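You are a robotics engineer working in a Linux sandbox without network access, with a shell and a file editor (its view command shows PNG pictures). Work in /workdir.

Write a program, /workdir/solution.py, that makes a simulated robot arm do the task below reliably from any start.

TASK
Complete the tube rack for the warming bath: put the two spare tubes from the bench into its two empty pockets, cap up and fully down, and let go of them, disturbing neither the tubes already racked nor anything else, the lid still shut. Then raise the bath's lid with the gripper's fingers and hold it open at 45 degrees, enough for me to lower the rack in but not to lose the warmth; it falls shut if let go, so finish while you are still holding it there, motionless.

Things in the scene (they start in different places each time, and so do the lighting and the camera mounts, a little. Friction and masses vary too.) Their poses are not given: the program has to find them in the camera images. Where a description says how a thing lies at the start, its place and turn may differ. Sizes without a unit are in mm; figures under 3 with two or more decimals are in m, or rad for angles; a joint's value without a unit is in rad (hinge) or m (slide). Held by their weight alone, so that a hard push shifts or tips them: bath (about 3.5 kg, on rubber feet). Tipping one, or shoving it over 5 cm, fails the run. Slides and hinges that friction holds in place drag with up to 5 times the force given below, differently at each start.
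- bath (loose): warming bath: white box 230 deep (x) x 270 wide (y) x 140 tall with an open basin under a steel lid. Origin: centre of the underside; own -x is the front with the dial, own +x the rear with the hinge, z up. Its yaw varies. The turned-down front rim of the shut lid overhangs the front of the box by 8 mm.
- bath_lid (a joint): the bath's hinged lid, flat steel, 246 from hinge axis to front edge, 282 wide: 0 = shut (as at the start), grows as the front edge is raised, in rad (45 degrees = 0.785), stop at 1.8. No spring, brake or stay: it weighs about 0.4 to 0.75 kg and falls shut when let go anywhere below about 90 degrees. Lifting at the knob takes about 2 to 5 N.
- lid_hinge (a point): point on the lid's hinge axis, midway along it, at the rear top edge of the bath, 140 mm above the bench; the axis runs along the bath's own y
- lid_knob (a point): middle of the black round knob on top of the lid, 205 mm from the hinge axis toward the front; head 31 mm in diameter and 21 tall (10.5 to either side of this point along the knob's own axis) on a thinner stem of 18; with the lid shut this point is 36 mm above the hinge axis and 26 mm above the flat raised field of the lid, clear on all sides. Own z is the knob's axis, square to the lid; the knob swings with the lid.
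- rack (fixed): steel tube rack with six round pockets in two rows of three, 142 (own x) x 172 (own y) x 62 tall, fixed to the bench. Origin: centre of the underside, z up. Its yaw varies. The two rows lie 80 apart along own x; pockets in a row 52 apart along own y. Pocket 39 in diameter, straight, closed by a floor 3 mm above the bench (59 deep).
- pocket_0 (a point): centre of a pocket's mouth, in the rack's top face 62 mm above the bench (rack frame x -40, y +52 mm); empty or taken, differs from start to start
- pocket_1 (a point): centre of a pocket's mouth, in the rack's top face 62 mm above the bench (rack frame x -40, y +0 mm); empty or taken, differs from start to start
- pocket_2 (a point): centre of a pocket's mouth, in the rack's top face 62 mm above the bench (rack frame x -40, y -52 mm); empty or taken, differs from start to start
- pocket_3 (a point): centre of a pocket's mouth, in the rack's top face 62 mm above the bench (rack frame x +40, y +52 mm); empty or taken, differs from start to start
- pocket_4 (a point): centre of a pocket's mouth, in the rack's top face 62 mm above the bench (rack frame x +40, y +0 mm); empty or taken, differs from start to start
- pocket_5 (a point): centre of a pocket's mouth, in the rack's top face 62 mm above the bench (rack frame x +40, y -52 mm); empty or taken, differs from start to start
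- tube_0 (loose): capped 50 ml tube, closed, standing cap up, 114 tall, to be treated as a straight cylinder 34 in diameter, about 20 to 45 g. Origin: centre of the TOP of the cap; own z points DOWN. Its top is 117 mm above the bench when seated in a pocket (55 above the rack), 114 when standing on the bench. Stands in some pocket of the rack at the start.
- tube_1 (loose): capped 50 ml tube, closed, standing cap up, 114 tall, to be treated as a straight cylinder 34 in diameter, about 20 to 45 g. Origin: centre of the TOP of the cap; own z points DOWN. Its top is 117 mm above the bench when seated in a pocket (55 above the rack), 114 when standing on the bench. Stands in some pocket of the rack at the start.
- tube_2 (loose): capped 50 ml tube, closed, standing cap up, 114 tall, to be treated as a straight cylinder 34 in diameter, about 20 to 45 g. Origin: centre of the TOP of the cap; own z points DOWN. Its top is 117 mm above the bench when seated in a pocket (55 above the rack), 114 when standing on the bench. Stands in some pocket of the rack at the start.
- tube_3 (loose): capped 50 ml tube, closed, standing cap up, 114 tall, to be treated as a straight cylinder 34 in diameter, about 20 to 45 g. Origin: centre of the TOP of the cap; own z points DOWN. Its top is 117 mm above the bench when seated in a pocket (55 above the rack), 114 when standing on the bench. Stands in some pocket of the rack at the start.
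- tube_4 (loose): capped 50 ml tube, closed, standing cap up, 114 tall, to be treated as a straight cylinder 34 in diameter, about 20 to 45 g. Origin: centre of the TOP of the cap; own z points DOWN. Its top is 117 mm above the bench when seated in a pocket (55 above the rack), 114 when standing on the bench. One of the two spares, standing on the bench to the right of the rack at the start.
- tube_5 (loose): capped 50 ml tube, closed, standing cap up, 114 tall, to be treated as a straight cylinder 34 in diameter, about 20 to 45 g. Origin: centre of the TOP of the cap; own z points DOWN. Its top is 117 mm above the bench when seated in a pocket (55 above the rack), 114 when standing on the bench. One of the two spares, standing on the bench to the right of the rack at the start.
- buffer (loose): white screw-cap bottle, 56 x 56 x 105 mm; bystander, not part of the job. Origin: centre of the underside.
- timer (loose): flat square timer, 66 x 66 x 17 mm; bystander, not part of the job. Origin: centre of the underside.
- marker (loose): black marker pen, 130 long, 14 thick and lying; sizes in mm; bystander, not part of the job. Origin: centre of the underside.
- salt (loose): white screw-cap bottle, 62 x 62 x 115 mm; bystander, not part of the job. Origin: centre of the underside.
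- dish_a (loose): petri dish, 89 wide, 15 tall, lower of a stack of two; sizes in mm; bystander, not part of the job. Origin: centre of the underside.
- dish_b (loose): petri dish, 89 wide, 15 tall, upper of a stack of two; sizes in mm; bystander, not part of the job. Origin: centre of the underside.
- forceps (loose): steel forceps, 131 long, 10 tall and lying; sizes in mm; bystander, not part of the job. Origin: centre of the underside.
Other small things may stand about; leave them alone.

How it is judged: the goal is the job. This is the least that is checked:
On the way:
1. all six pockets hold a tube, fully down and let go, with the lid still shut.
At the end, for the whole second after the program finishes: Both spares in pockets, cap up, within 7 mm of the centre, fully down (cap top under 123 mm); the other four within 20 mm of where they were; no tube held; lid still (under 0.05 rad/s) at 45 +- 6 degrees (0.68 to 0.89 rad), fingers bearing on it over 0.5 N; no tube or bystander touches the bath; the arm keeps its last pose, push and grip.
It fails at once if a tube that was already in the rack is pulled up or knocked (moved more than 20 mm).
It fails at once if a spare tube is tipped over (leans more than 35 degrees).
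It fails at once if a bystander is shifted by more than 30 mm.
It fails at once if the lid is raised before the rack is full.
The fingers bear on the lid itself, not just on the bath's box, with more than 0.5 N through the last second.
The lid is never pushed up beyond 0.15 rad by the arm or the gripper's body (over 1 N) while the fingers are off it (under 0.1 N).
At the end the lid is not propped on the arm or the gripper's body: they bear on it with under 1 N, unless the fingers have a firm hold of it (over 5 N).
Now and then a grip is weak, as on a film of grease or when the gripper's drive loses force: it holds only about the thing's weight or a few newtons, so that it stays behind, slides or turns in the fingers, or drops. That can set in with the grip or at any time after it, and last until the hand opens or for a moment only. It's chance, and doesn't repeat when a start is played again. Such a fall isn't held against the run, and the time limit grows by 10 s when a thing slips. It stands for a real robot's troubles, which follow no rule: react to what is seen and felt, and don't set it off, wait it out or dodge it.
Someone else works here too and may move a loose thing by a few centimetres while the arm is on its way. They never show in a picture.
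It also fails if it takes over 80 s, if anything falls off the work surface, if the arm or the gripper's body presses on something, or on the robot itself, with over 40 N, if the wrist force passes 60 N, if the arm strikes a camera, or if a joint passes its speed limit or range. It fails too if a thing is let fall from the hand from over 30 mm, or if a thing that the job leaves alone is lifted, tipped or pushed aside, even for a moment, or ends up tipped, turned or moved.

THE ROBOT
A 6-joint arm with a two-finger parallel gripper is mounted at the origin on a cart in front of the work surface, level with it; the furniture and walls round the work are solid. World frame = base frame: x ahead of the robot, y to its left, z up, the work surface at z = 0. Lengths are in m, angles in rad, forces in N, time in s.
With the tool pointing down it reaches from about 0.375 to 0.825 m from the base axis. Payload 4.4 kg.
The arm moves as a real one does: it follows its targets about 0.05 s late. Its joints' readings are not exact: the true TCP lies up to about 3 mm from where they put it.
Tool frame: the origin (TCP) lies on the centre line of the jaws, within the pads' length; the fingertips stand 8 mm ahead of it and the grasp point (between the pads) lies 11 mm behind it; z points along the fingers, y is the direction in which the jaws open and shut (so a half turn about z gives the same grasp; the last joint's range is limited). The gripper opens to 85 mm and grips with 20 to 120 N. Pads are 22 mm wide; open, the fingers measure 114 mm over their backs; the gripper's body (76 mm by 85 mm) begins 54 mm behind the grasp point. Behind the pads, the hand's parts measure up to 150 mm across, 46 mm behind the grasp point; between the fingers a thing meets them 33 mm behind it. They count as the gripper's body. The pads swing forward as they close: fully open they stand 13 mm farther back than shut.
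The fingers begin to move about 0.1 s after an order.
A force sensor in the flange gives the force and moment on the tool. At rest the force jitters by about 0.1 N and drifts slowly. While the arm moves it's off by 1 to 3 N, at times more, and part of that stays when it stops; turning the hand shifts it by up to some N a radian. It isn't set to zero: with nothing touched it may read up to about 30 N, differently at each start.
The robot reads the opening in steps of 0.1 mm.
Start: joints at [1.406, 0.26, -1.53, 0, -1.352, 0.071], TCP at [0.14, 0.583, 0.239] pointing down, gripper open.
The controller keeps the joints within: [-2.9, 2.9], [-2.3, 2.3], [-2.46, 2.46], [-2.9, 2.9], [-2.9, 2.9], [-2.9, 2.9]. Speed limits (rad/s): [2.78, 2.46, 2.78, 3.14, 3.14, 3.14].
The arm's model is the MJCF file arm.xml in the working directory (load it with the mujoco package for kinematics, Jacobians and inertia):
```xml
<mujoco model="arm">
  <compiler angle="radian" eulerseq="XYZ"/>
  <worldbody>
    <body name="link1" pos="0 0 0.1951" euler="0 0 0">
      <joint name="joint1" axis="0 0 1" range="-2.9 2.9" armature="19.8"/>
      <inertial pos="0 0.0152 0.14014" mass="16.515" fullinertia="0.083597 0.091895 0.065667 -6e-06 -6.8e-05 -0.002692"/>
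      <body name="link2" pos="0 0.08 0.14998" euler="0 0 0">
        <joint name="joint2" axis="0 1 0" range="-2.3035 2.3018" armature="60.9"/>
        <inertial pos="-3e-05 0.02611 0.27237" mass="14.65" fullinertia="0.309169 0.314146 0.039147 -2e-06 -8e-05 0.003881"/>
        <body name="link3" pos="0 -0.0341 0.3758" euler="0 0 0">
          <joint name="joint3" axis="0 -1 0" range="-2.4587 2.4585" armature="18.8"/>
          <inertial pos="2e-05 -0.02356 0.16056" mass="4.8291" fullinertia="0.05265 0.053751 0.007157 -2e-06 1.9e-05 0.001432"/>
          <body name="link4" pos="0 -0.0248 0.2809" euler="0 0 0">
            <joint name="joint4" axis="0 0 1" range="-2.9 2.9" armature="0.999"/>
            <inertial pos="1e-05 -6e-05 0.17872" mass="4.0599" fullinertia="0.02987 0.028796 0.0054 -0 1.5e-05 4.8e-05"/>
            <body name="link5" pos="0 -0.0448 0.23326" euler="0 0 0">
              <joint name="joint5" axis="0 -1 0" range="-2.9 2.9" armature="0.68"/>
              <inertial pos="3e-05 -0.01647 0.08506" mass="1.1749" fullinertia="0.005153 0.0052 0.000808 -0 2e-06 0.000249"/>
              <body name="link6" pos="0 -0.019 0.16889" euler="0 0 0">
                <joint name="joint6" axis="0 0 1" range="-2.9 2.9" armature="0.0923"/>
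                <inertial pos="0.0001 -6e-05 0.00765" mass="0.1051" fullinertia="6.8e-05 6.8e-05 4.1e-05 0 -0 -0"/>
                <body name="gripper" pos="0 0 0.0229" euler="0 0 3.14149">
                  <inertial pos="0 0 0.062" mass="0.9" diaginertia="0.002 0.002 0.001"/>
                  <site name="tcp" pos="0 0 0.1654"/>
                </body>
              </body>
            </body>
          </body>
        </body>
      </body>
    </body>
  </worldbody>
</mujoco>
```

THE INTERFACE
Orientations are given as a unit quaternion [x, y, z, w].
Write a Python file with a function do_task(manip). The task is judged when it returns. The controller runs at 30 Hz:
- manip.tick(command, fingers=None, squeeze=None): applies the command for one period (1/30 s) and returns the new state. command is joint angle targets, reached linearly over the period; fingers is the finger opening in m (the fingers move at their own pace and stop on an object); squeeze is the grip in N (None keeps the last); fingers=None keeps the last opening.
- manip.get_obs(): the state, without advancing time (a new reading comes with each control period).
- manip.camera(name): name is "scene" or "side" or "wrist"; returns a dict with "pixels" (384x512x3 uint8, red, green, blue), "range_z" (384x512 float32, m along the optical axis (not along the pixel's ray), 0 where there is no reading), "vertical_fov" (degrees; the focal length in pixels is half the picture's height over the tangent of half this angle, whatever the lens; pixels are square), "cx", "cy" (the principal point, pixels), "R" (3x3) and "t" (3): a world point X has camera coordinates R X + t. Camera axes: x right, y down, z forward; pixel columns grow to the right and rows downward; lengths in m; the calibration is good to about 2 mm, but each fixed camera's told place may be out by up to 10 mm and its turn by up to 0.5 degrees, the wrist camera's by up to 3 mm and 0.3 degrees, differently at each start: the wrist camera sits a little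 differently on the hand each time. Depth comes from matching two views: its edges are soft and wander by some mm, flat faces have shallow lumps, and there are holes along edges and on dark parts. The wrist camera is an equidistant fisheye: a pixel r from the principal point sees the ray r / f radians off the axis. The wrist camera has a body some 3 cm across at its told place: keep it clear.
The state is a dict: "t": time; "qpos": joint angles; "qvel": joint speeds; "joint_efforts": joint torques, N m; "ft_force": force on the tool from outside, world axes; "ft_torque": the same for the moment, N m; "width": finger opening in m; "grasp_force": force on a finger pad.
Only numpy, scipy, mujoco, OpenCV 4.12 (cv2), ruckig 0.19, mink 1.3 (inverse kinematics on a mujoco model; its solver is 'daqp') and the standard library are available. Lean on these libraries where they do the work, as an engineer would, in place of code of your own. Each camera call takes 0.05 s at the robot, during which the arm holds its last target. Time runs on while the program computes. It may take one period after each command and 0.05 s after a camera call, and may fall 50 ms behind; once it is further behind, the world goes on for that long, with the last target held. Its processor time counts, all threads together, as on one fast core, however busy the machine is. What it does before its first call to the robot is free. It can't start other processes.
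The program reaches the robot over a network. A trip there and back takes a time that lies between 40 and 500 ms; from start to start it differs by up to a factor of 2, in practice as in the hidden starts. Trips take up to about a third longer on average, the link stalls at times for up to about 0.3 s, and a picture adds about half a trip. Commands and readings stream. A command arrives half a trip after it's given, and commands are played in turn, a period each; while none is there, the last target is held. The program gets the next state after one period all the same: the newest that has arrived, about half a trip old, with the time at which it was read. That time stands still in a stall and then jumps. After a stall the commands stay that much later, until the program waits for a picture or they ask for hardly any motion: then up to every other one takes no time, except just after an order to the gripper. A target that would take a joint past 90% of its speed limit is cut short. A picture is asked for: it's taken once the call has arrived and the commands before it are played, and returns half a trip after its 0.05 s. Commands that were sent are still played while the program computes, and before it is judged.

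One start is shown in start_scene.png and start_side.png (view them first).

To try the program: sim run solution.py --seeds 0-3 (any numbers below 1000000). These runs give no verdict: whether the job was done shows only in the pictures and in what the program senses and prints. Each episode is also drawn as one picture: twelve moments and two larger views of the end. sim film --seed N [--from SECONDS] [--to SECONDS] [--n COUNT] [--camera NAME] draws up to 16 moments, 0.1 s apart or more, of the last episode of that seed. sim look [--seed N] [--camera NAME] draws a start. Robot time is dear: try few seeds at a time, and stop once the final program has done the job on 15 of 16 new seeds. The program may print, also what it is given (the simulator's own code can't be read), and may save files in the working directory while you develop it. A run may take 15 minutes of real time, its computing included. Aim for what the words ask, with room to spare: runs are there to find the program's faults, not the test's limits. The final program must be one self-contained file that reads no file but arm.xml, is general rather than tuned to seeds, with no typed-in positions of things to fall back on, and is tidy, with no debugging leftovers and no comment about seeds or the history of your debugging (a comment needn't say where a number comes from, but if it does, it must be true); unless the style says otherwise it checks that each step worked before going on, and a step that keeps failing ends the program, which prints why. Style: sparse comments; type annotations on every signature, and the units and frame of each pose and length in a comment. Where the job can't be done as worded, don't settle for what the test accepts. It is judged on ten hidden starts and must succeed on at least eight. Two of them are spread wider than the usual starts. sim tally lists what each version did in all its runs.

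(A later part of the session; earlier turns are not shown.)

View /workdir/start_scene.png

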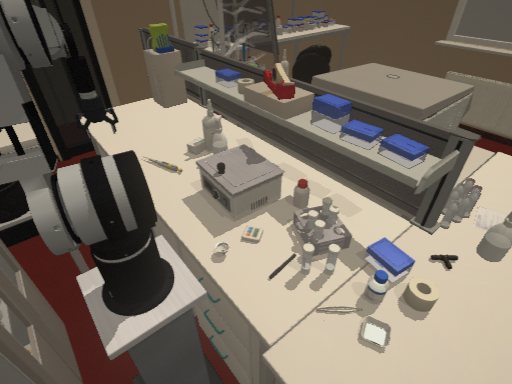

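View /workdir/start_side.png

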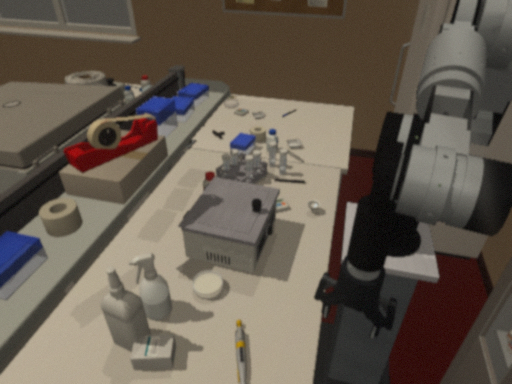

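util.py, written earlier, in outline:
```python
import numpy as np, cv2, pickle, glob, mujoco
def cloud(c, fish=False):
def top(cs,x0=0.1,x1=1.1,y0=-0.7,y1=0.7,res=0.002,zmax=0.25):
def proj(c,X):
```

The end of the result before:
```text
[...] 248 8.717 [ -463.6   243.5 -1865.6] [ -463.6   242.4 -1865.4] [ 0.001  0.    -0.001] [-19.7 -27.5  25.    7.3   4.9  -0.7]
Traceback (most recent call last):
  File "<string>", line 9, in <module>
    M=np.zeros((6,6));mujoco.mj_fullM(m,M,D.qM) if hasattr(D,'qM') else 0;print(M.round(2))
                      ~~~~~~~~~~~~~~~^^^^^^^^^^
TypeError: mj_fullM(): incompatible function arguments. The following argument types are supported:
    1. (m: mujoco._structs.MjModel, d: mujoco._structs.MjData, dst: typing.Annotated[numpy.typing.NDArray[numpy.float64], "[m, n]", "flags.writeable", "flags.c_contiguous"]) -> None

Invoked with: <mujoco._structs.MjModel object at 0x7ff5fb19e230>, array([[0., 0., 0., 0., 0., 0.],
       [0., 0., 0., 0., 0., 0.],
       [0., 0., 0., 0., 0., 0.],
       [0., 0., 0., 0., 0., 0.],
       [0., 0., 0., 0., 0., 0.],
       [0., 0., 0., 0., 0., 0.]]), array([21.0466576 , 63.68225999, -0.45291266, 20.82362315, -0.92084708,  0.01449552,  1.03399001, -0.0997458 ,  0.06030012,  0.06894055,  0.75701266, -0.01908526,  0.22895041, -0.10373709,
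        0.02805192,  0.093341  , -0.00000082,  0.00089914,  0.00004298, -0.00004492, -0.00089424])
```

```bash
cd /workdir; cat > sid.py <<'E'
from util import *
import sys
np.set_printoptions(linewidth=200,suppress=True)
out,log=pickle.load(open('data/p2.pkl','rb'))
m=mujoco.MjModel.from_xml_path('arm.xml');D=mujoco.MjData(m)
T=[];G=[]
for i,(q,o) in enumerate(log):
  D.qpos[:]=o['qpos'];D.qvel[:]=o['qvel'];mujoco.mj_forward(m,D);T.append(o['joint_efforts']-D.qfrc_bias);G.append(D.qfrc_bias.copy())
T=np.array(T);G=np.array(G);C=np.array([l[0] for l in log]);Q=np.array([l[1]['qpos'] for l in log]);V=np.array([l[1]['qvel'] for l in log]);t=np.array([l[1]['t'] for l in log])
for i in range(6,len(log),6):
  if abs(C[i,1]-C[i-5,1])<1e-6 and abs(V[i,1])<0.004: print(i,((C-Q)[i]*1000).round(1),T[i].round(1),G[i,1].round(1))
for j in range(6):
 best=None
 for d in np.arange(0,6,0.25):
  n=np.arange(len(C));Cd=np.interp(n-d,n,C[:,j]);Vd=np.gradient(Cd)*30;e=Cd-Q[:,j]
  k=slice(5,330)
  A=np.c_[e,Vd,V[:,j],np.cumsum(e)/30,np.ones(len(e))]
  x,r,_,_=np.linalg.lstsq(A[k],T[k,j],rcond=None);r=np.sqrt(r[0]/325)
  if best is None or r<best[0]: best=(r,d,x)
 print(j,best)
E
python sid.py
```

```text
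102 [-0.1  0.3  0.4 -0.3  0.6  0.3] [ 20.3 -27.3 -17.7  -6.3   6.5   0.7] -30.3
108 [-0.1  0.3  0.4 -0.1  0.3  0.1] [ 20.3 -27.3 -16.1  -6.4   6.5   0.7] -30.3
114 [-0.1  0.2  0.4 -0.   0.1  0. ] [ 20.3 -27.3 -14.6  -6.4   6.5   0.7] -30.3
120 [-0.1  0.2  0.4 -0.   0.   0. ] [ 20.3 -27.3 -13.   -6.3   6.5   0.7] -30.3
126 [-0.1  0.2  0.4 -0.   0.   0. ] [ 20.3 -27.3 -11.5  -6.3   6.5   0.7] -30.3
168 [-0.5 10.9 -0.8  0.6 -0.  -0.2] [-19.5  -6.8 -25.7   6.3   6.4  -0.7] -46.4
174 [ 0.  10.9 -0.8  0.2 -0.1 -0.1] [-20.4  -6.8 -28.8   6.3   6.3  -0.7] -46.4
180 [ 0.  10.9 -0.8  0.1 -0.1 -0. ] [-20.5  -6.8 -31.9   6.3   6.2  -0.7] -46.4
222 [ 0.   1.2  2.8  0.1 -0.2 -0. ] [-20.1 -27.5  19.7   6.9   5.9  -0.7] -50.8
228 [ 0.   1.2  2.8  0.1 -0.2 -0. ] [-20.  -27.5  30.7   7.    5.7  -0.7] -50.8
234 [ 0.   1.2  0.7  0.1 -0.2 -0. ] [-19.9 -27.5  24.7   7.    5.5  -0.7] -50.9
240 [ 0.   1.2 -0.1  0.1 -0.2 -0. ] [-19.8 -27.5  25.    7.2   5.2  -0.7] -50.9
246 [ 0.   1.2 -0.1  0.1 -0.2  0. ] [-19.7 -27.5  25.    7.3   5.   -0.7] -50.9
252 [ 0.   1.2 -0.1  0.1 -0.2 -0. ] [-19.6 -27.5  25.    7.3   4.9  -0.7] -50.9
258 [ 0.   1.2 -0.2  0.1 -0.2 -0. ] [-19.6 -27.5  25.    7.3   4.9  -0.7] -50.9
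264 [ 0.   1.2 -0.2  0.1 -0.2 -0. ] [-19.6 -27.5  25.    7.3   4.9  -0.7] -50.9
312 [ 0.  -1.3 -2.1  0.1 -0.2 -0. ] [-19.3  27.  -12.2   7.7  -6.5  -0.7] -44.1
348 [ 0.2 -6.   0.9 -1.2  4.1  0. ] [-17.8 -19.  -21.5   5.2   7.7  -0.7] -51.0
354 [ 0.2 -6.   0.9 -1.2  3.4  0. ] [-17.8 -20.4 -21.4   5.2   7.7  -0.7] -51.0
360 [ 0.2 -6.   0.9 -1.2  3.4  0. ] [-17.8 -20.4 -21.4   5.2   7.7  -0.7] -51.0
372 [ 0.2 -4.5  0.3 -1.2  4.2  0. ] [-17.8  -9.  -24.2   5.2   8.6  -0.7] -51.0
378 [ 0.2 -3.2 -0.2 -1.2  2.9  0. ] [-17.8   3.2 -27.    5.2   6.7  -0.7] -51.1
390 [ 0.2 -1.7 -0.8 -1.2  3.8 -0. ] [-17.8  13.7 -29.6   5.2   8.2  -0.7] -51.1
396 [ 0.2 -0.3 -1.3 -1.2  2.9  0. ] [-17.8  26.1 -32.3   5.2   6.8  -0.7] -51.1
408 [ 0.2  1.2 -1.4 -1.1  3.8 -0. ] [-17.8  36.6 -32.2   5.2   8.1  -0.7] -51.1
414 [ 0.2  2.7 -2.  -1.1  4.5  0. ] [-17.8  49.1 -35.    5.2   9.   -0.7] -51.1
426 [ 0.2  3.1 -2.6 -1.   4.5 -0. ] [-17.8  51.1 -37.4   5.2   9.1  -0.7] -51.1
438 [ 0.2  3.5 -3.2 -1.   4.4 -0. ] [-17.8  54.3 -40.    5.2   9.   -0.7] -51.2
456 [ 0.2 -0.4  0.5 -1.2  0.5  0. ] [-15.8  32.  -24.3   2.2   6.8  -0.7] -51.3
528 [ 0.1 -3.6 -0.6 -0.2  0.4  0.2] [20.3 25.2 -6.8 -6.3  6.5  0.7] -14.6
534 [ 0.  -3.6 -0.6 -0.1  0.2  0.1] [20.5 25.2 -9.1 -6.3  6.5  0.7] -14.6
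540 [ 0.  -3.6 -0.6 -0.   0.1  0. ] [ 20.6  25.2 -11.4  -6.3   6.5   0.7] -14.6
582 [-0.6  3.   0.8  0.1 -0.2 -0. ] [  7.2 -20.  -10.6  -6.1   6.1   0.7] -20.6
588 [-0.6  3.   0.8  0.1 -0.2 -0. ] [  4.2 -20.   -7.6  -6.    5.9   0.7] -20.6
594 [-0.6  3.   0.8  0.1 -0.2 -0. ] [  1.2 -20.   -4.6  -5.9   5.6   0.7] -20.6
600 [-0.6  3.   0.8  0.1 -0.2 -0. ] [ -4.1 -20.    0.7  -5.7   5.2   0.7] -20.6
606 [-0.6  3.   0.8  0.1 -0.2 -0. ] [ -7.1 -20.    3.7  -5.6   5.    0.7] -20.6
612 [-0.6  3.   0.8  0.1 -0.2 -0. ] [-10.  -20.    6.6  -5.5   4.8   0.6] -20.6
618 [-0.6  3.   0.8  0.1 -0.2 -0. ] [-10.  -20.    6.6  -5.5   4.8   0.7] -20.6
624 [-0.6  3.   0.8  0.1 -0.2 -0. ] [-10.  -20.    6.6  -5.5   4.8   0.6] -20.5
630 [-0.6  3.   0.7  0.1 -0.2 -0. ] [-10.  -20.    6.6  -5.5   4.8   0.7] -20.6
678 [ 0.2 -1.9  0.2  0.3 -0.2 -0.1] [-4.3 23.8 20.5  6.3 -6.5 -0.7] -10.1
732 [-0.6  0.2 -0.2 -0.4  1.1  0.4] [-14.8 -29.3 -25.7  -6.3   8.1   0.9] -20.4
762 [ 0.4  0.7  0.3  1.8 -3.3 -0.2] [-20.3  36.1 -22.9  -4.3   2.3   0.6] -20.7
768 [ 0.4  0.4  0.6  1.7 -3.  -0.2] [-20.3  34.3 -22.9  -4.3   2.4   0.6] -20.7
774 [ 0.4  0.   0.5  1.7 -3.  -0.2] [-18.4  32.8 -21.   -2.4  -0.9   0.6] -20.7
780 [ 0.4 -0.   0.5  1.7 -3.  -0.2] [-16.4  33.1 -19.1  -0.4  -4.3   0.5] -20.7
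0 (np.float64(4.518211936448297), np.float64(3.5), array([5014.2681628 ,  785.90581282, -765.42002327, 9377.26860702,   -3.59294232]))
1 (np.float64(32.95450214200146), np.float64(0.0), array([3202.43919332,  131.6841792 , -310.16204666,   -6.11773167,  -10.59340623]))
2 (np.float64(10.070939365809872), np.float64(3.75), array([ 4058.5852208 ,   774.76942432,  -622.17762662, 13183.64820532,    35.19938402]))
3 (np.float64(3.2324589513478426), np.float64(0.0), array([1466.69735325,  -63.40963963, -146.61897751, 1239.82741197,    6.9514459 ]))
4 (np.float64(3.088270456842163), np.float64(3.25), array([794.22008546,  17.67617846, -11.37191186, 535.81524859,  -3.50568538]))
5 (np.float64(0.21698362853866474), np.float64(5.75), array([ 146.27478603,   -2.25004525,   15.97397555, -222.90924225,    0.24671128]))
```

```bash
cd /workdir; cat >> sid.py <<'E'
print('----')
from scipy.optimize import least_squares
segs=[(129,184),(186,235),(268,316),(318,340),(458,545),(548,630),(640,700)]
for j in range(3):
 for gate in (0,1):
  best=None
  for d in np.arange(1,6,0.25):
   n=np.arange(len(C));Cd=np.interp(n-d,n,C[:,j]);Vd=np.gradient(Cd)*30;e=Cd-Q[:,j];Ad=np.gradient(Vd)*30
   A=[];y=[]
   for s,(a,b) in enumerate(segs):
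    k=slice(a,b);g=(abs(V[k,j])>0.003)|(abs(Vd[k])>0.003) if gate else 1
    oh=np.zeros((b-a,len(segs)));oh[:,s]=1
    A.append(np.c_[e[k],Vd[k],V[k,j],np.cumsum(e[k]*g)/30,oh]);y.append(T[k,j])
   A=np.vstack(A);y=np.concatenate(y);x=np.linalg.lstsq(A,y,rcond=None)[0];r=np.std(A@x-y)
   if best is None or r<best[0]: best=(r,d,x.round(0))
  print(j,gate,best)
 Acc=np.gradient(V[:,j])*30;k=abs(V[:,j])>0.03
 A=np.c_[Acc,np.sign(V[:,j]),V[:,j],np.ones(len(V))][k];x=np.linalg.lstsq(A,T[k,j],rcond=None)[0];print('plant',x,np.std(A@x-T[k,j]))
for i in list(range(500,545,2)): print(i,t[i].round(2),(C[i,1]*1000).round(1),(Q[i,1]*1000).round(1),V[i,1].round(3),T[i,1].round(1))
E
python sid.py | sed -n '/----/,$p'
```

```text
----
0 0 (np.float64(4.197965085348459), np.float64(2.5), array([3055.,  573., -589., 6153.,   24.,  -20.,  -20.,  -19.,  -17.,   10.,   -6.]))
0 1 (np.float64(5.372000829924595), np.float64(1.0), array([2982.,  265., -423., 4441.,   28.,  -20.,  -20.,  -19.,  -14.,    5.,   -6.]))
plant [20.48251929 20.64806481 14.38199775 -0.10019725] 0.8312490656606742
1 0 (np.float64(19.21806634559251), np.float64(1.0), array([4748.,  145., -336., -833.,  -36.,  -18.,   -2.,   22.,   17.,  -14.,    6.]))
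1 1 (np.float64(18.235128974988122), np.float64(4.25), array([ 8729.,  1215.,  -943., 19285.,   -50.,   -61.,   -60.,    61.,    19.,    58.,   -85.]))
plant [63.14150817 33.98859075 40.788262    0.46348516] 2.997167600870744
2 0 (np.float64(6.497932561112705), np.float64(3.75), array([ 5749.,   403.,  -360., 11456.,    -1.,   -29.,    34.,   -28.,   -23.,   -12.,     9.]))
2 1 (np.float64(9.24416886041477), np.float64(4.0), array([6469.,  296., -200., 5866.,  -10.,  -20.,   31.,  -32.,  -27.,  -10.,   17.]))
plant [19.68495138 26.68955741 29.04569992 -0.05828677] 1.614921015394321
500 17.56 -154.9 -71.8 -0.762 -30.1
502 17.62 -187.3 -120.8 -0.699 20.4
504 17.69 -212.4 -164.0 -0.589 61.9
506 17.76 -230.0 -198.8 -0.452 81.6
508 17.82 -240.3 -224.1 -0.309 82.8
510 17.89 -244.4 -240.3 -0.177 78.6
512 17.96 -245.1 -248.0 -0.054 71.2
514 18.02 -245.1 -248.7 0.012 57.4
516 18.09 -245.1 -247.1 0.033 46.3
518 18.16 -245.1 -244.7 0.035 28.9
520 18.23 -245.1 -242.7 0.023 20.4
522 18.29 -245.1 -241.7 0.009 21.2
524 18.36 -245.1 -241.5 0.0 25.2
526 18.42 -245.1 -241.5 0.001 25.2
528 18.49 -245.1 -241.5 0.0 25.2
530 18.56 -245.1 -241.5 0.001 25.2
532 18.62 -245.1 -241.5 -0.0 25.2
534 18.69 -245.1 -241.5 0.0 25.2
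536 18.76 -245.1 -241.5 0.0 25.2
538 18.82 -245.1 -241.5 0.001 25.2
540 18.89 -245.1 -241.5 0.0 25.2
542 18.96 -245.1 -241.5 0.0 25.2
544 19.18 -245.1 -241.5 -0.0 25.2
```

```bash
cd /workdir; cat >> sid.py <<'E'
print('====')
for j in range(3):
 for (a,b) in [(5,60),(60,110),(129,184),(186,235),(268,316),(458,545),(548,630),(640,700)]:
  best=None
  for d in np.arange(1,7,0.1):
   n=np.arange(len(C));Cd=np.interp(n-d,n,C[:,j]);Vd=np.gradient(Cd)*30;e=Cd-Q[:,j]
   k=slice(a,b);g=(abs(V[k,j])>0.003)|(abs(Vd[k])>0.003) if j==1 else 1
   A=np.c_[e[k],Vd[k]-V[k,j],np.cumsum(e[k]*g)/30-e[k]*g/60,np.ones(b-a)];y=T[k,j];x=np.linalg.lstsq(A,y,rcond=None)[0];r=np.std(A@x-y)
   if best is None or r<best[0]: best=(r.round(2),d.round(1),x.round(0),np.std(y).round(1))
  print(j,a,best)
E
python sid.py | sed -n '/====/,$p'
```

```text
====
0 5 (np.float64(2.77), np.float64(3.4), array([8281.,  770., 5355.,    4.]), np.float64(24.7))
0 60 (np.float64(2.75), np.float64(3.5), array([ 4623.,   543., 13453.,   -57.]), np.float64(25.8))
0 129 (np.float64(2.76), np.float64(2.0), array([2394.,  478., 5527.,   25.]), np.float64(15.1))
0 186 (np.float64(0.02), np.float64(1.0), array([ -780.,   -10., 22659.,   -21.]), np.float64(0.2))
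0 268 (np.float64(0.04), np.float64(6.9), array([ 2214.,     7., 14791.,   -20.]), np.float64(0.1))
0 458 (np.float64(1.94), np.float64(1.0), array([2425.,  535., 4673.,  -15.]), np.float64(16.0))
0 548 (np.float64(1.69), np.float64(6.5), array([ 6109.,  -244., 21186.,    20.]), np.float64(11.0))
0 640 (np.float64(0.47), np.float64(1.3), array([ 6168.,  -121., 24788.,    -7.]), np.float64(3.2))
1 5 (np.float64(11.65), np.float64(2.3), array([ 6055.,   423., -1443.,    33.]), np.float64(98.2))
1 60 (np.float64(4.23), np.float64(6.9), array([  920.,  -180., -1270.,   -33.]), np.float64(6.1))
1 129 (np.float64(6.5), np.float64(2.4), array([ 5654.,   427., -2657.,   -32.]), np.float64(99.8))
1 186 (np.float64(4.58), np.float64(4.1), array([12327.,  1117., 58019.,  -140.]), np.float64(56.3))
1 268 (np.float64(4.18), np.float64(3.6), array([ 8997.,   902., 37480.,   -41.]), np.float64(56.4))
1 458 (np.float64(9.72), np.float64(4.1), array([10669.,  1144., 47595.,    28.]), np.float64(80.3))
1 548 (np.float64(2.4), np.float64(3.6), array([ 9047.,   918., 44117.,    66.]), np.float64(48.5))
1 640 (np.float64(5.78), np.float64(1.2), array([ 3032.,   244., -4330.,   -27.]), np.float64(69.1))
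2 5 (np.float64(2.92), np.float64(3.6), array([2941.,  408., 8366.,    5.]), np.float64(9.0))
2 60 (np.float64(0.45), np.float64(3.7), array([ 4825.,   313., 17828.,   -35.]), np.float64(5.5))
2 129 (np.float64(2.67), np.float64(4.4), array([8231.,  344., 6508.,  -12.]), np.float64(8.5))
2 186 (np.float64(0.64), np.float64(3.4), array([ 5542.,   324., 19947.,   -32.]), np.float64(24.6))
2 268 (np.float64(1.4), np.float64(3.5), array([ 5501.,   302., 19098.,    29.]), np.float64(20.0))
2 458 (np.float64(7.39), np.float64(3.5), array([5617.,  133., -565.,   -7.]), np.float64(34.1))
2 548 (np.float64(1.74), np.float64(3.7), array([ 7519.,   232., 18607.,   -12.]), np.float64(14.1))
2 640 (np.float64(1.09), np.float64(3.5), array([6156.,  268., 2450.,   14.]), np.float64(26.3))
```

```bash
cd /workdir; mkdir -p src; cat > src/a_head.py <<'E'
"""Rack the two spare tubes, then hold the bath's lid open at 45 degrees.

Lengths are in m, angles in rad, forces in N and times in s. Points are in the world frame unless
marked otherwise. A hand pose is [x, y, z, heading, tilt]: the grasp point, the compass direction of
the hand's camera side, and how far the fingers point that way from straight down. The jaws always
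close along a level line.
"""
from __future__ import annotations

from dataclasses import dataclass
from typing import Any, Callable, Optional

import cv2
import mink
import mujoco
import numpy as np
import ruckig
from scipy.interpolate import CubicSpline
from scipy.optimize import least_squares
from scipy.spatial import cKDTree
from scipy.spatial.transform import Rotation

Array = np.ndarray
DT = 1 / 30
UP = np.array([0.0, 0.0, 1.0])

TUBE_RADIUS, TUBE_LENGTH = 0.017, 0.114  # m
RACK_HALF = np.array([0.071, 0.086])  # m, rack frame
POCKETS = np.array([[x, y] for x in (-0.04, 0.04) for y in (0.052, 0.0, -0.052)])  # m, rack frame
POCKET_RADIUS, POCKET_DEPTH = 0.0195, 0.059  # m
RACK_TOP, SEATED_TOP = 0.062, 0.117  # m above the bench
LID_SIZE = np.array([0.246, 0.282])  # m, bath frame
LID_TOP = 0.150  # m above the bench
KNOB_RADIUS, KNOB_HALF_HEIGHT = 0.0155, 0.0105  # m
KNOB_AHEAD, KNOB_ABOVE = 0.205, 0.036  # m from the hinge axis, lid frame
KNOB_OVER_LID = 0.026  # m
LID_GOAL = np.radians(45)


class TaskFailed(Exception):
    """A step kept failing; the message says why."""


def direction(heading: float) -> Array:
    return np.array([np.cos(heading), np.sin(heading), 0.0])


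def turn_2d(angle: float) -> Array:
    return np.array([[np.cos(angle), -np.sin(angle)], [np.sin(angle), np.cos(angle)]])


def wrap(angle: float) -> float:
    return (angle + np.pi) % (2 * np.pi) - np.pi


def flat_distance(a: Array, b: Array) -> Array:
    return np.linalg.norm(a[..., :2] - b[..., :2], axis=-1)


def angle_between(a: Array, b: Array) -> float:
    return float(np.arctan2(np.linalg.norm(np.cross(a, b)), a @ b))


E
cat > src/b_see.py <<'E'
# ---------------------------------------------------------------- seeing

class View:
    """A colour and depth picture with every pixel placed in the world."""

    def __init__(self, shot: dict, fisheye: bool, depth_gain: float = 1.0) -> None:
        self.shot = shot
        self.colour = shot["pixels"].astype(np.float32)
        self.depth = shot["range_z"]
        self.rotation = shot["R"]
        self.origin = -shot["R"].T @ shot["t"]  # m, world
        rows, cols = self.depth.shape
        self.focal = rows / 2 / np.tan(np.radians(shot["vertical_fov"]) / 2)
        x, y = np.meshgrid(((np.arange(cols) - shot["cx"]) / self.focal).astype(np.float32),
                           ((np.arange(rows) - shot["cy"]) / self.focal).astype(np.float32))
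        if fisheye:
            off_axis = np.hypot(x, y) + 1e-9
            stretch = np.tan(off_axis) / off_axis
            x, y = x * stretch, y * stretch
        z = np.where(self.depth > 0, self.depth * np.float32(depth_gain), np.nan)
        to_world = np.c_[self.rotation.T, self.origin].astype(np.float32)
        self.points = cv2.transform(np.dstack([x * z, y * z, z]), to_world)  # m, world; NaN in holes
        self.height = np.ascontiguousarray(self.points[..., 2])

    def sample(self, image: Array, points: Array, smooth: bool = False) -> Array:
        """Values of a fisheye image at a 2-D array of world points; NaN outside the picture."""
        local = ((points - self.origin) @ self.rotation.T).astype(np.float32)
        radius = np.hypot(local[..., 0], local[..., 1]) + 1e-9
        gain = np.float32(self.focal) * np.arctan2(radius, local[..., 2]) / radius
        u = (self.shot["cx"] + local[..., 0] * gain).astype(np.float32)
        v = (self.shot["cy"] + local[..., 1] * gain).astype(np.float32)
        return cv2.remap(image, u, v, cv2.INTER_CUBIC if smooth else cv2.INTER_NEAREST,
                         borderValue=(np.nan,) * 3)

    def plan(self, low: Array, high: Array, z: float, cell: float) -> tuple[Array, Array]:
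        """A level grid of world points, and how far above it lies what is seen through each (m)."""
        x, y = np.meshgrid(np.arange(low[0], high[0], cell), np.arange(low[1], high[1], cell),
                           indexing="ij")
        grid = np.dstack([x, y, np.full_like(x, z)])
        return grid, self.sample(self.height, grid) - z

    def solid_points(self) -> Array:
        """World points, without the smeared ones along depth edges."""
        kernel = np.ones((3, 3), np.uint8)
        nearest = cv2.erode(np.where(self.depth > 0, self.depth, np.float32(9)), kernel)
        step = cv2.dilate(self.depth, kernel) - nearest
        return self.points[(self.depth > 0) & (step < 0.03 * self.depth)]

    def bench_points(self) -> Array:
        points = self.points[::4, ::4].reshape(-1, 3)
        points = points[(np.abs(points[:, 2]) < 0.04) & (points[:, 0] > 0.25)]
        if len(points) < 200:
            raise TaskFailed("the bench is not in view")
        return points[np.abs(points[:, 2] - np.median(points[:, 2])) < 0.012]


@dataclass
class Rack:
    centre: Array  # m, world: middle of the top face
    yaw: float  # rad, own x pointing away from the robot

    def to_world(self, local: Array) -> Array:
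        return np.c_[local @ turn_2d(self.yaw).T, np.zeros(len(local))] + self.centre

    def mouths(self) -> Array:
        return self.to_world(POCKETS)

    def covers(self, points: Array, margin: float) -> Array:
        local = (points[..., :2] - self.centre[:2]) @ turn_2d(self.yaw)
        return np.all(np.abs(local) < RACK_HALF + margin, axis=-1)


@dataclass
class Bath:
    knob: Array  # m, world: middle of the knob with the lid shut
    yaw: float  # rad, from the knob toward the hinge

    def hinge(self) -> Array:
        return self.knob + KNOB_AHEAD * direction(self.yaw) - KNOB_ABOVE * UP

    def axis(self) -> Array:
        return direction(self.yaw + np.pi / 2)


def fit_plane(points: Array) -> tuple[Array, Array]:
    """A point on the best plane (m) and its upward normal, in the points' own frame."""
    for _ in range(3):
        centre = points.mean(0)
        normal = np.linalg.eigh(np.cov(points.T))[1][:, 0]
        misfit = np.abs((points - centre) @ normal)
        points = points[misfit <= 3 * np.median(misfit) + 1e-5]
    return centre.astype(float), normal * np.sign(normal[2])


def clean(mask: Array) -> Array:
    return cv2.medianBlur(mask.astype(np.uint8), 3)


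def edge_offsets(view: View, points: Array, normals: Array, reach: float) -> tuple[Array, Array]:
    """How far along each normal the colour edge lies (m), and a weight for each finding."""
    steps = np.linspace(-reach, reach, 25)
    profile = view.sample(view.colour, points[:, None] + normals[:, None] * steps[:, None], True)
    level = np.log(np.clip(np.nan_to_num(profile, nan=100.0), 0, None) + 40)
    slope = np.linalg.norm(level[:, 2:] - level[:, :-2], axis=2)
    peak = np.argmax(slope, axis=1)
    near = np.abs(np.arange(slope.shape[1]) - peak[:, None]) <= 3
    mass = near * slope ** 3 + 1e-12
    offsets = mass @ steps[1:-1] / mass.sum(1)
    contrast = np.linalg.norm(np.ptp(level, axis=1), axis=1)
    usable = (peak > 0) & (peak < slope.shape[1] - 1) & np.isfinite(profile).all(axis=(1, 2))
    return offsets, usable * np.clip(contrast / 0.15, 0, 1)


def robust_solve(rows: Array, offsets: Array, weights: Array, prior: Array) -> Array:
    """Solves rows @ x = offsets, shrugging off outliers; prior pulls each unknown toward zero."""
    x = np.zeros(rows.shape[1])
    for spread in (0.002, 0.001, 0.0006, 0.0004, 0.0004):
        weight = weights / (1 + ((rows @ x - offsets) / spread) ** 2)
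        x = np.linalg.solve(rows.T * weight @ rows + np.diag(prior), rows.T * weight @ offsets)
    return x


def find_rack(view: View) -> Optional[Rack]:
    """The rack to a few mm, by matching its top face anywhere on the bench."""
    cell = 0.004
    grid, rise = view.plan(np.array([0.2, -0.75]), np.array([0.9, 0.55]), RACK_TOP, cell)
    seen = (np.abs(rise) < 0.008).astype(np.float32) - (rise < -0.015)
    span = np.arange(-33, 34) * cell
    patch = np.dstack(np.meshgrid(span, span, indexing="ij"))
    best, found = 0.45, None
    for yaw in np.radians(np.arange(-90, 90, 4)):
        local = patch @ turn_2d(yaw)
        outside = np.max(np.abs(local) - RACK_HALF, axis=2)
        holes = np.linalg.norm(local[:, :, None] - POCKETS, axis=3).min(2) < POCKET_RADIUS
        template = np.where(outside < 0, ~holes, -1.0 * (outside < 0.016)).astype(np.float32)
        score = cv2.matchTemplate(seen, template, cv2.TM_CCORR) / np.abs(template).sum()
        i, j = np.unravel_index(np.argmax(score), score.shape)
        if score[i, j] > best:
            best, found = score[i, j], Rack(grid[i + 33, j + 33].copy(), yaw)
    return found


def rack_edges() -> tuple[Array, Array]:
    """Points on the edges of the rack's top face (m, rack frame) and normals leaving the face."""
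    points, normals = [], []
    for axis in (0, 1):
        along = np.arange(0.006 - RACK_HALF[1 - axis], RACK_HALF[1 - axis] - 0.005, 0.003)
        for side in (-1, 1):
            normal = side * np.eye(2)[axis]
            points.append(normal * RACK_HALF + along[:, None] * np.eye(2)[1 - axis])
            normals.append(np.tile(normal, (len(along), 1)))
    angles = np.linspace(0, 2 * np.pi, 36, endpoint=False)
    ring = np.c_[np.cos(angles), np.sin(angles)]
    for pocket in POCKETS:
        points.append(pocket + (POCKET_RADIUS + 0.0005) * ring)
        normals.append(-ring)
    return np.vstack(points), np.vstack(normals)


def refine_rack(view: View, rack: Rack, reaches: tuple[float, ...]) -> tuple[Rack, float, float]:
    """Fits the rack to colour edges. Also gives its apparent size over its true size, and the share
    of its edges that agree with the fit."""
    local, local_normals = rack_edges()
    rack, size = Rack(rack.centre.copy(), rack.yaw), 1.0
    for reach in reaches:
        points = rack.to_world(local * size)
        normals = np.c_[local_normals @ turn_2d(rack.yaw).T, np.zeros(len(local))]
        across = np.array([-0.005, 0.0, 0.003])[:, None]
        rise = view.sample(view.height, points[:, None] + normals[:, None] * across) - rack.centre[2]
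        on_face = np.abs(rise[:, 0]) < 0.008
        if on_face.sum() < 30:
            return rack, 1.0, 0.0
        lift = np.median(rise[on_face, 0])
        rack.centre[2] += lift
        points[:, 2] += lift
        offsets, weights = edge_offsets(view, points, normals, reach)
        weights *= on_face & ~np.any(rise - lift > 0.005, axis=1)
        arm = points - rack.centre
        rows = np.c_[normals[:, :2], np.cross(arm, normals)[:, 2], np.sum(arm * normals, axis=1)]
        step = robust_solve(rows, offsets, weights, np.array([1.0, 1.0, 0.005, 0.02]))
        rack.centre[:2] += step[:2]
        rack.yaw += step[2]
        size += step[3]
    agreeing = (weights > 0.2) & (np.abs(rows @ step - offsets) < 0.001)
    return rack, size, float(agreeing.mean())


def find_caps(view: View, low: Array, high: Array) -> list[Array]:
    """Centres (m, world) of the caps of upright tubes within a level box."""
    cell = 0.002
    bench = np.median(view.bench_points()[:, 2])
    grid, rise = view.plan(low, high, bench + (TUBE_LENGTH + SEATED_TOP) / 2, cell)
    mask = cv2.morphologyEx(clean(np.abs(rise) < 0.006), cv2.MORPH_OPEN,
                            cv2.getStructuringElement(cv2.MORPH_ELLIPSE, (7, 7)))
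    count, labels, stats, _ = cv2.connectedComponentsWithStats(mask)
    caps = []
    for label in range(1, count):
        area = stats[label, cv2.CC_STAT_AREA] * cell ** 2 / (np.pi * TUBE_RADIUS ** 2)
        if not 0.55 < area < 1.6 or stats[label, 2:4].max() * cell > 0.048:
            continue
        blob = labels == label
        colour = np.nanmedian(view.sample(view.colour, grid[blob][None])[0], axis=0)
        if colour.min() > 0.6 * colour.max() and colour.max() > 40:
            cap = np.nanmean(view.sample(view.points, grid[blob][None])[0], axis=0).astype(float)
            caps.append(cap)
    return caps


def stands_alone(view: View, cap: Array) -> bool:
    """Whether a cap has a slim tube under it, and not a bottle's shoulder."""
    angles = np.linspace(0, 2 * np.pi, 24, endpoint=False)
    ring = cap + 0.025 * np.c_[np.cos(angles), np.sin(angles), np.zeros(24)] - 0.04 * UP
    rise = view.sample(view.height, ring[None])[0] - ring[0, 2]
    return bool(np.mean(rise < -0.03) > 0.3)


def fit_disc(view: View, guess: Array, normal: Array, radius: float, reach: float,
             bright: bool) -> Optional[tuple[Array, Array]]:
    """Centre (m, world) and normal of a round top face within reach of a guess."""
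    offset = view.points[::2, ::2] - guess.astype(np.float32)
    near = np.einsum("ijk,ijk->ij", offset, offset) < (radius + reach) ** 2
    if bright:
        near &= view.colour[::2, ::2].sum(2) > 150
    points = view.points[::2, ::2][near].astype(float)
    if len(points) < 30:
        return None
    level = points @ normal
    points = points[level > np.percentile(level, 75) - 0.004]
    centre = np.median(points, axis=0)
    core = points[np.linalg.norm(points - centre, axis=1) < 0.75 * radius]
    if len(core) < 15:
        return None
    centre, seen_normal = fit_plane(core)

    cell = 0.0005
    u = np.cross(view.rotation[0], seen_normal)
    u /= np.linalg.norm(u)
    v = np.cross(seen_normal, u)
    span = np.arange(-radius - 0.012, radius + 0.012, cell)
    grid = centre + span[:, None, None] * u + span[None, :, None] * v
    face = np.abs((view.sample(view.points, grid) - centre) @ seen_normal) < 0.0015
    if bright:
        face &= view.sample(view.colour, grid).sum(2) > 150
    face = cv2.morphologyEx(face.astype(np.uint8), cv2.MORPH_CLOSE, np.ones((7, 7), np.uint8))
    contours = cv2.findContours(face, cv2.RETR_EXTERNAL, cv2.CHAIN_APPROX_NONE)[0]
    outline = max(contours, key=cv2.contourArea, default=None)
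    if outline is None or not 0.6 < cv2.contourArea(outline) * cell ** 2 / (np.pi * radius ** 2) < 1.5:
        return None
    rim = span[outline[:, 0, ::-1]]

    def misfit(circle: Array) -> Array:
        return np.linalg.norm(rim - circle[:2], axis=1) - circle[2]

    circle = least_squares(misfit, [*rim.mean(0), radius], loss="cauchy", f_scale=0.0007).x
    return centre + circle[0] * u + circle[1] * v, seen_normal


def find_bath(view: View) -> Optional[tuple[Array, Optional[Bath]]]:
    """Middle of the visible part of the shut lid (m, world), and the bath if all of it shows."""
    cell = 0.002
    bench = np.median(view.bench_points()[:, 2])
    grid, rise = view.plan(np.array([0.15, -0.5]), np.array([0.9, 0.75]), bench + LID_TOP, cell)
    mask = cv2.morphologyEx(clean(np.abs(rise + 0.002) < 0.008), cv2.MORPH_OPEN, np.ones((7, 7), np.uint8))
    outline = max(cv2.findContours(mask, cv2.RETR_EXTERNAL, cv2.CHAIN_APPROX_NONE)[0],
                  key=cv2.contourArea, default=None)
    if outline is None or cv2.contourArea(outline) * cell ** 2 < 0.15 * LID_SIZE.prod():
        return None
    rim = grid[outline[:, 0, 1], outline[:, 0, 0], :2]
    (x, y), sides, degrees = cv2.minAreaRect(rim.astype(np.float32))
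    middle = np.array([x, y, bench + LID_TOP])
    inside = cv2.drawContours(np.zeros_like(mask), [outline], 0, 1, cv2.FILLED) > 0
    raised = view.sample(view.points, grid[inside & (rise > 0.028) & (rise < 0.045)][None])[0] \
        if np.any(inside & (rise > 0.028) & (rise < 0.045)) else np.zeros((0, 3))
    if np.abs(np.sort(sides) - LID_SIZE).max() > 0.02 or len(raised) < 20:
        return middle, None
    top = fit_disc(view, np.median(raised, axis=0), UP, KNOB_RADIUS, 0.01, bright=False)
    if top is None:
        return middle, None
    rearward = middle - top[0]
    yaws = np.radians(degrees) + np.arange(4) * np.pi / 2
    yaw = max(yaws, key=lambda angle: direction(angle) @ rearward)

    def misfit(box: Array) -> Array:
        return np.max(np.abs((rim - box[:2]) @ turn_2d(box[2])) - box[3:], axis=1)

    box = least_squares(misfit, [x, y, yaw, *LID_SIZE / 2], loss="cauchy", f_scale=0.002).x
    return middle, Bath(top[0] - KNOB_HALF_HEIGHT * UP, wrap(box[2]))


E
cat > t1.py <<'E'
exec(open('src/a_head.py').read().replace('from __future__ import annotations','')+open('src/b_see.py').read())
import pickle,glob,time
np.set_printoptions(linewidth=200,suppress=True,precision=4)
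for fn in sorted(glob.glob('data/p1*')):
  ds=pickle.load(open(fn,'rb'));print(fn)
  for d in ds[1:]:
    t0=time.time();v=View(d['wrist'],True);b=np.median(v.bench_points()[:,2]);g=v.origin[2]/(v.origin[2]-b);v=View(d['wrist'],True,g);t1=time.time()
    r=find_rack(v);t2=time.time()
    if r: 
      r2,s,a=refine_rack(v,r,(0.006,0.004,0.003,0.002));g/=s;v=View(d['wrist'],True,g);r2,s,a=refine_rack(v,r2,(0.004,0.002));print('rack',r.centre,r2.centre,round(r2.yaw,4),round(g,4),round(s,4),round(a,2))
    t3=time.time()
    caps=find_caps(v,np.array([0.2,-0.75]),np.array([0.85,0.5]));t4=time.time()
    print('  caps',[((c*1000).round(0),stands_alone(v,c)) for c in caps if not (r and r2.covers(c,0))],len(caps))
    print('  bath',find_bath(v),np.diff([t0,t1,t2,t3,t4,time.time()]))
out,log=pickle.load(open('data/p2.pkl','rb'))
m=mujoco.MjModel.from_xml_path('arm.xml');D=mujoco.MjData(m)
for i,d in enumerate(out[1:]):
  v=View(d['wrist'],True);D.qpos[:]=d['obs']['qpos'];mujoco.mj_kinematics(m,D);p=D.site_xpos[0];R=D.site_xmat[0].reshape(3,3)
  t0=time.time();c,n=fit_disc(v,np.array([0.457,-0.276,0.115 if i%5!=3 else 0.235]),UP,0.017,0.015,True);print(i,c*1000,np.degrees(n[:2]),R.T@(c-p)*1000,time.time()-t0)
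E
python t1.py
```

```text
data/p1_1799218338728.pkl
rack [ 0.636 -0.154  0.062] [ 0.638  -0.1566  0.0592] -0.0703 1.0135 1.0001 0.51
  caps [(array([ 496., -254.,  112.]), True)] 5
  bath (array([0.4951, 0.2217, 0.1493]), None) [0.0232 0.0897 0.0206 0.0186 0.0116]
rack [ 0.636 -0.154  0.062] [ 0.6365 -0.1548  0.0634] -0.0702 1.009 0.9998 0.6
  caps [(array([ 402., -354.,  115.]), True), (array([ 495., -255.,  115.]), True)] 6
  bath (array([0.5002, 0.2021, 0.1512]), None) [0.0044 0.0858 0.0143 0.0108 0.0076]
rack [ 0.636 -0.158  0.062] [ 0.6371 -0.157   0.0627] -0.0696 1.0097 0.9999 0.55
  caps [] 4
  bath None [0.0048 0.0851 0.0152 0.0101 0.0066]
rack [ 0.636 -0.158  0.062] [ 0.635  -0.1559  0.064 ] -0.0724 1.0072 0.9993 0.55
  caps [(array([ 494., -258.,  116.]), True)] 5
  bath None [0.0045 0.0849 0.0144 0.0093 0.0077]
rack [ 0.636 -0.154  0.062] [ 0.637  -0.1532  0.065 ] -0.073 1.0077 0.9997 0.5
  caps [(array([ 402., -351.,  116.]), True), (array([ 495., -255.,  116.]), True)] 4
  bath None [0.0042 0.0867 0.0153 0.0091 0.0069]
data/p1_1799218339784.pkl
rack [ 0.524 -0.018  0.062] [ 0.5233 -0.0217  0.061 ] 0.4482 1.0033 0.9996 0.58
  caps [(array([ 457., -274.,  113.]), True)] 5
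  bath (array([0.492 , 0.3164, 0.1495]), None) [0.0046 0.0877 0.0151 0.0152 0.0086]
rack [ 0.524 -0.022  0.062] [ 0.5227 -0.0212  0.0641] 0.4458 0.9989 1.0 0.49
  caps [(array([ 456., -274.,  116.]), True), (array([ 658., -275.,  115.]), True)] 6
  bath (array([0.4721, 0.1835, 0.1513]), None) [0.0045 0.0884 0.0151 0.0118 0.0079]
rack [ 0.524 -0.022  0.062] [ 0.5233 -0.0226  0.063 ] 0.4459 1.0005 1.0001 0.42
  caps [(array([ 658., -277.,  114.]), True)] 3
  bath None [0.0049 0.0978 0.0162 0.0095 0.0066]
  caps [(array([ 456., -277.,  115.]), True), (array([584., -55., 118.]), False), (array([ 656., -279.,  114.]), True)] 3
  bath None [0.0045 0.0914 0.     0.01   0.007 ]
  caps [(array([ 457., -276.,  115.]), True), (array([ 658., -278.,  114.]), True)] 2
  bath None [0.0047 0.0877 0.     0.0092 0.0072]
0 [ 456.9651 -277.4654  115.6713] [-0.4829 -0.439 ] [-1.1799  1.1711 38.6951] 0.00645899772644043
1 [ 457.5434 -278.1169  115.6023] [0.2503 0.0344] [  1.2126   1.3512 -25.9002] 0.0050182342529296875
2 [ 458.2711 -276.5476  115.6532] [0.2702 0.2014] [  1.0328  -0.3654 -25.9281] 0.005366325378417969
3 [ 458.7918 -276.9367  235.2744] [0.0526 0.1656] [  1.2378  -0.2615 -25.9338] 0.005184173583984375
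4 [ 458.5073 -276.8861  115.5533] [ 1.3483 -0.7176] [  0.6569   0.0477 -28.3412] 0.005631208419799805
5 [ 454.4858 -275.4433  114.7502] [ 0.0874 -0.6726] [-23.4618   0.5295  25.9088] 0.0052263736724853516
6 [ 454.6185 -275.7159  114.7165] [ 0.3115 -0.0816] [  4.7015   1.1052 -23.9293] 0.005156993865966797
7 [ 455.4217 -274.5322  114.7603] [0.465 0.337] [  4.7799  -0.317  -23.9079] 0.0054776668548583984
8 [ 454.8428 -274.7421  232.3827] [ 1.2062 -0.1579] [  4.9398  -0.3817 -23.7644] 0.005780935287475586
9 [ 456.     -275.5458  114.7175] [ 0.6939 -0.2019] [  5.2027  -0.2937 -24.008 ] 0.0058825016021728516
```

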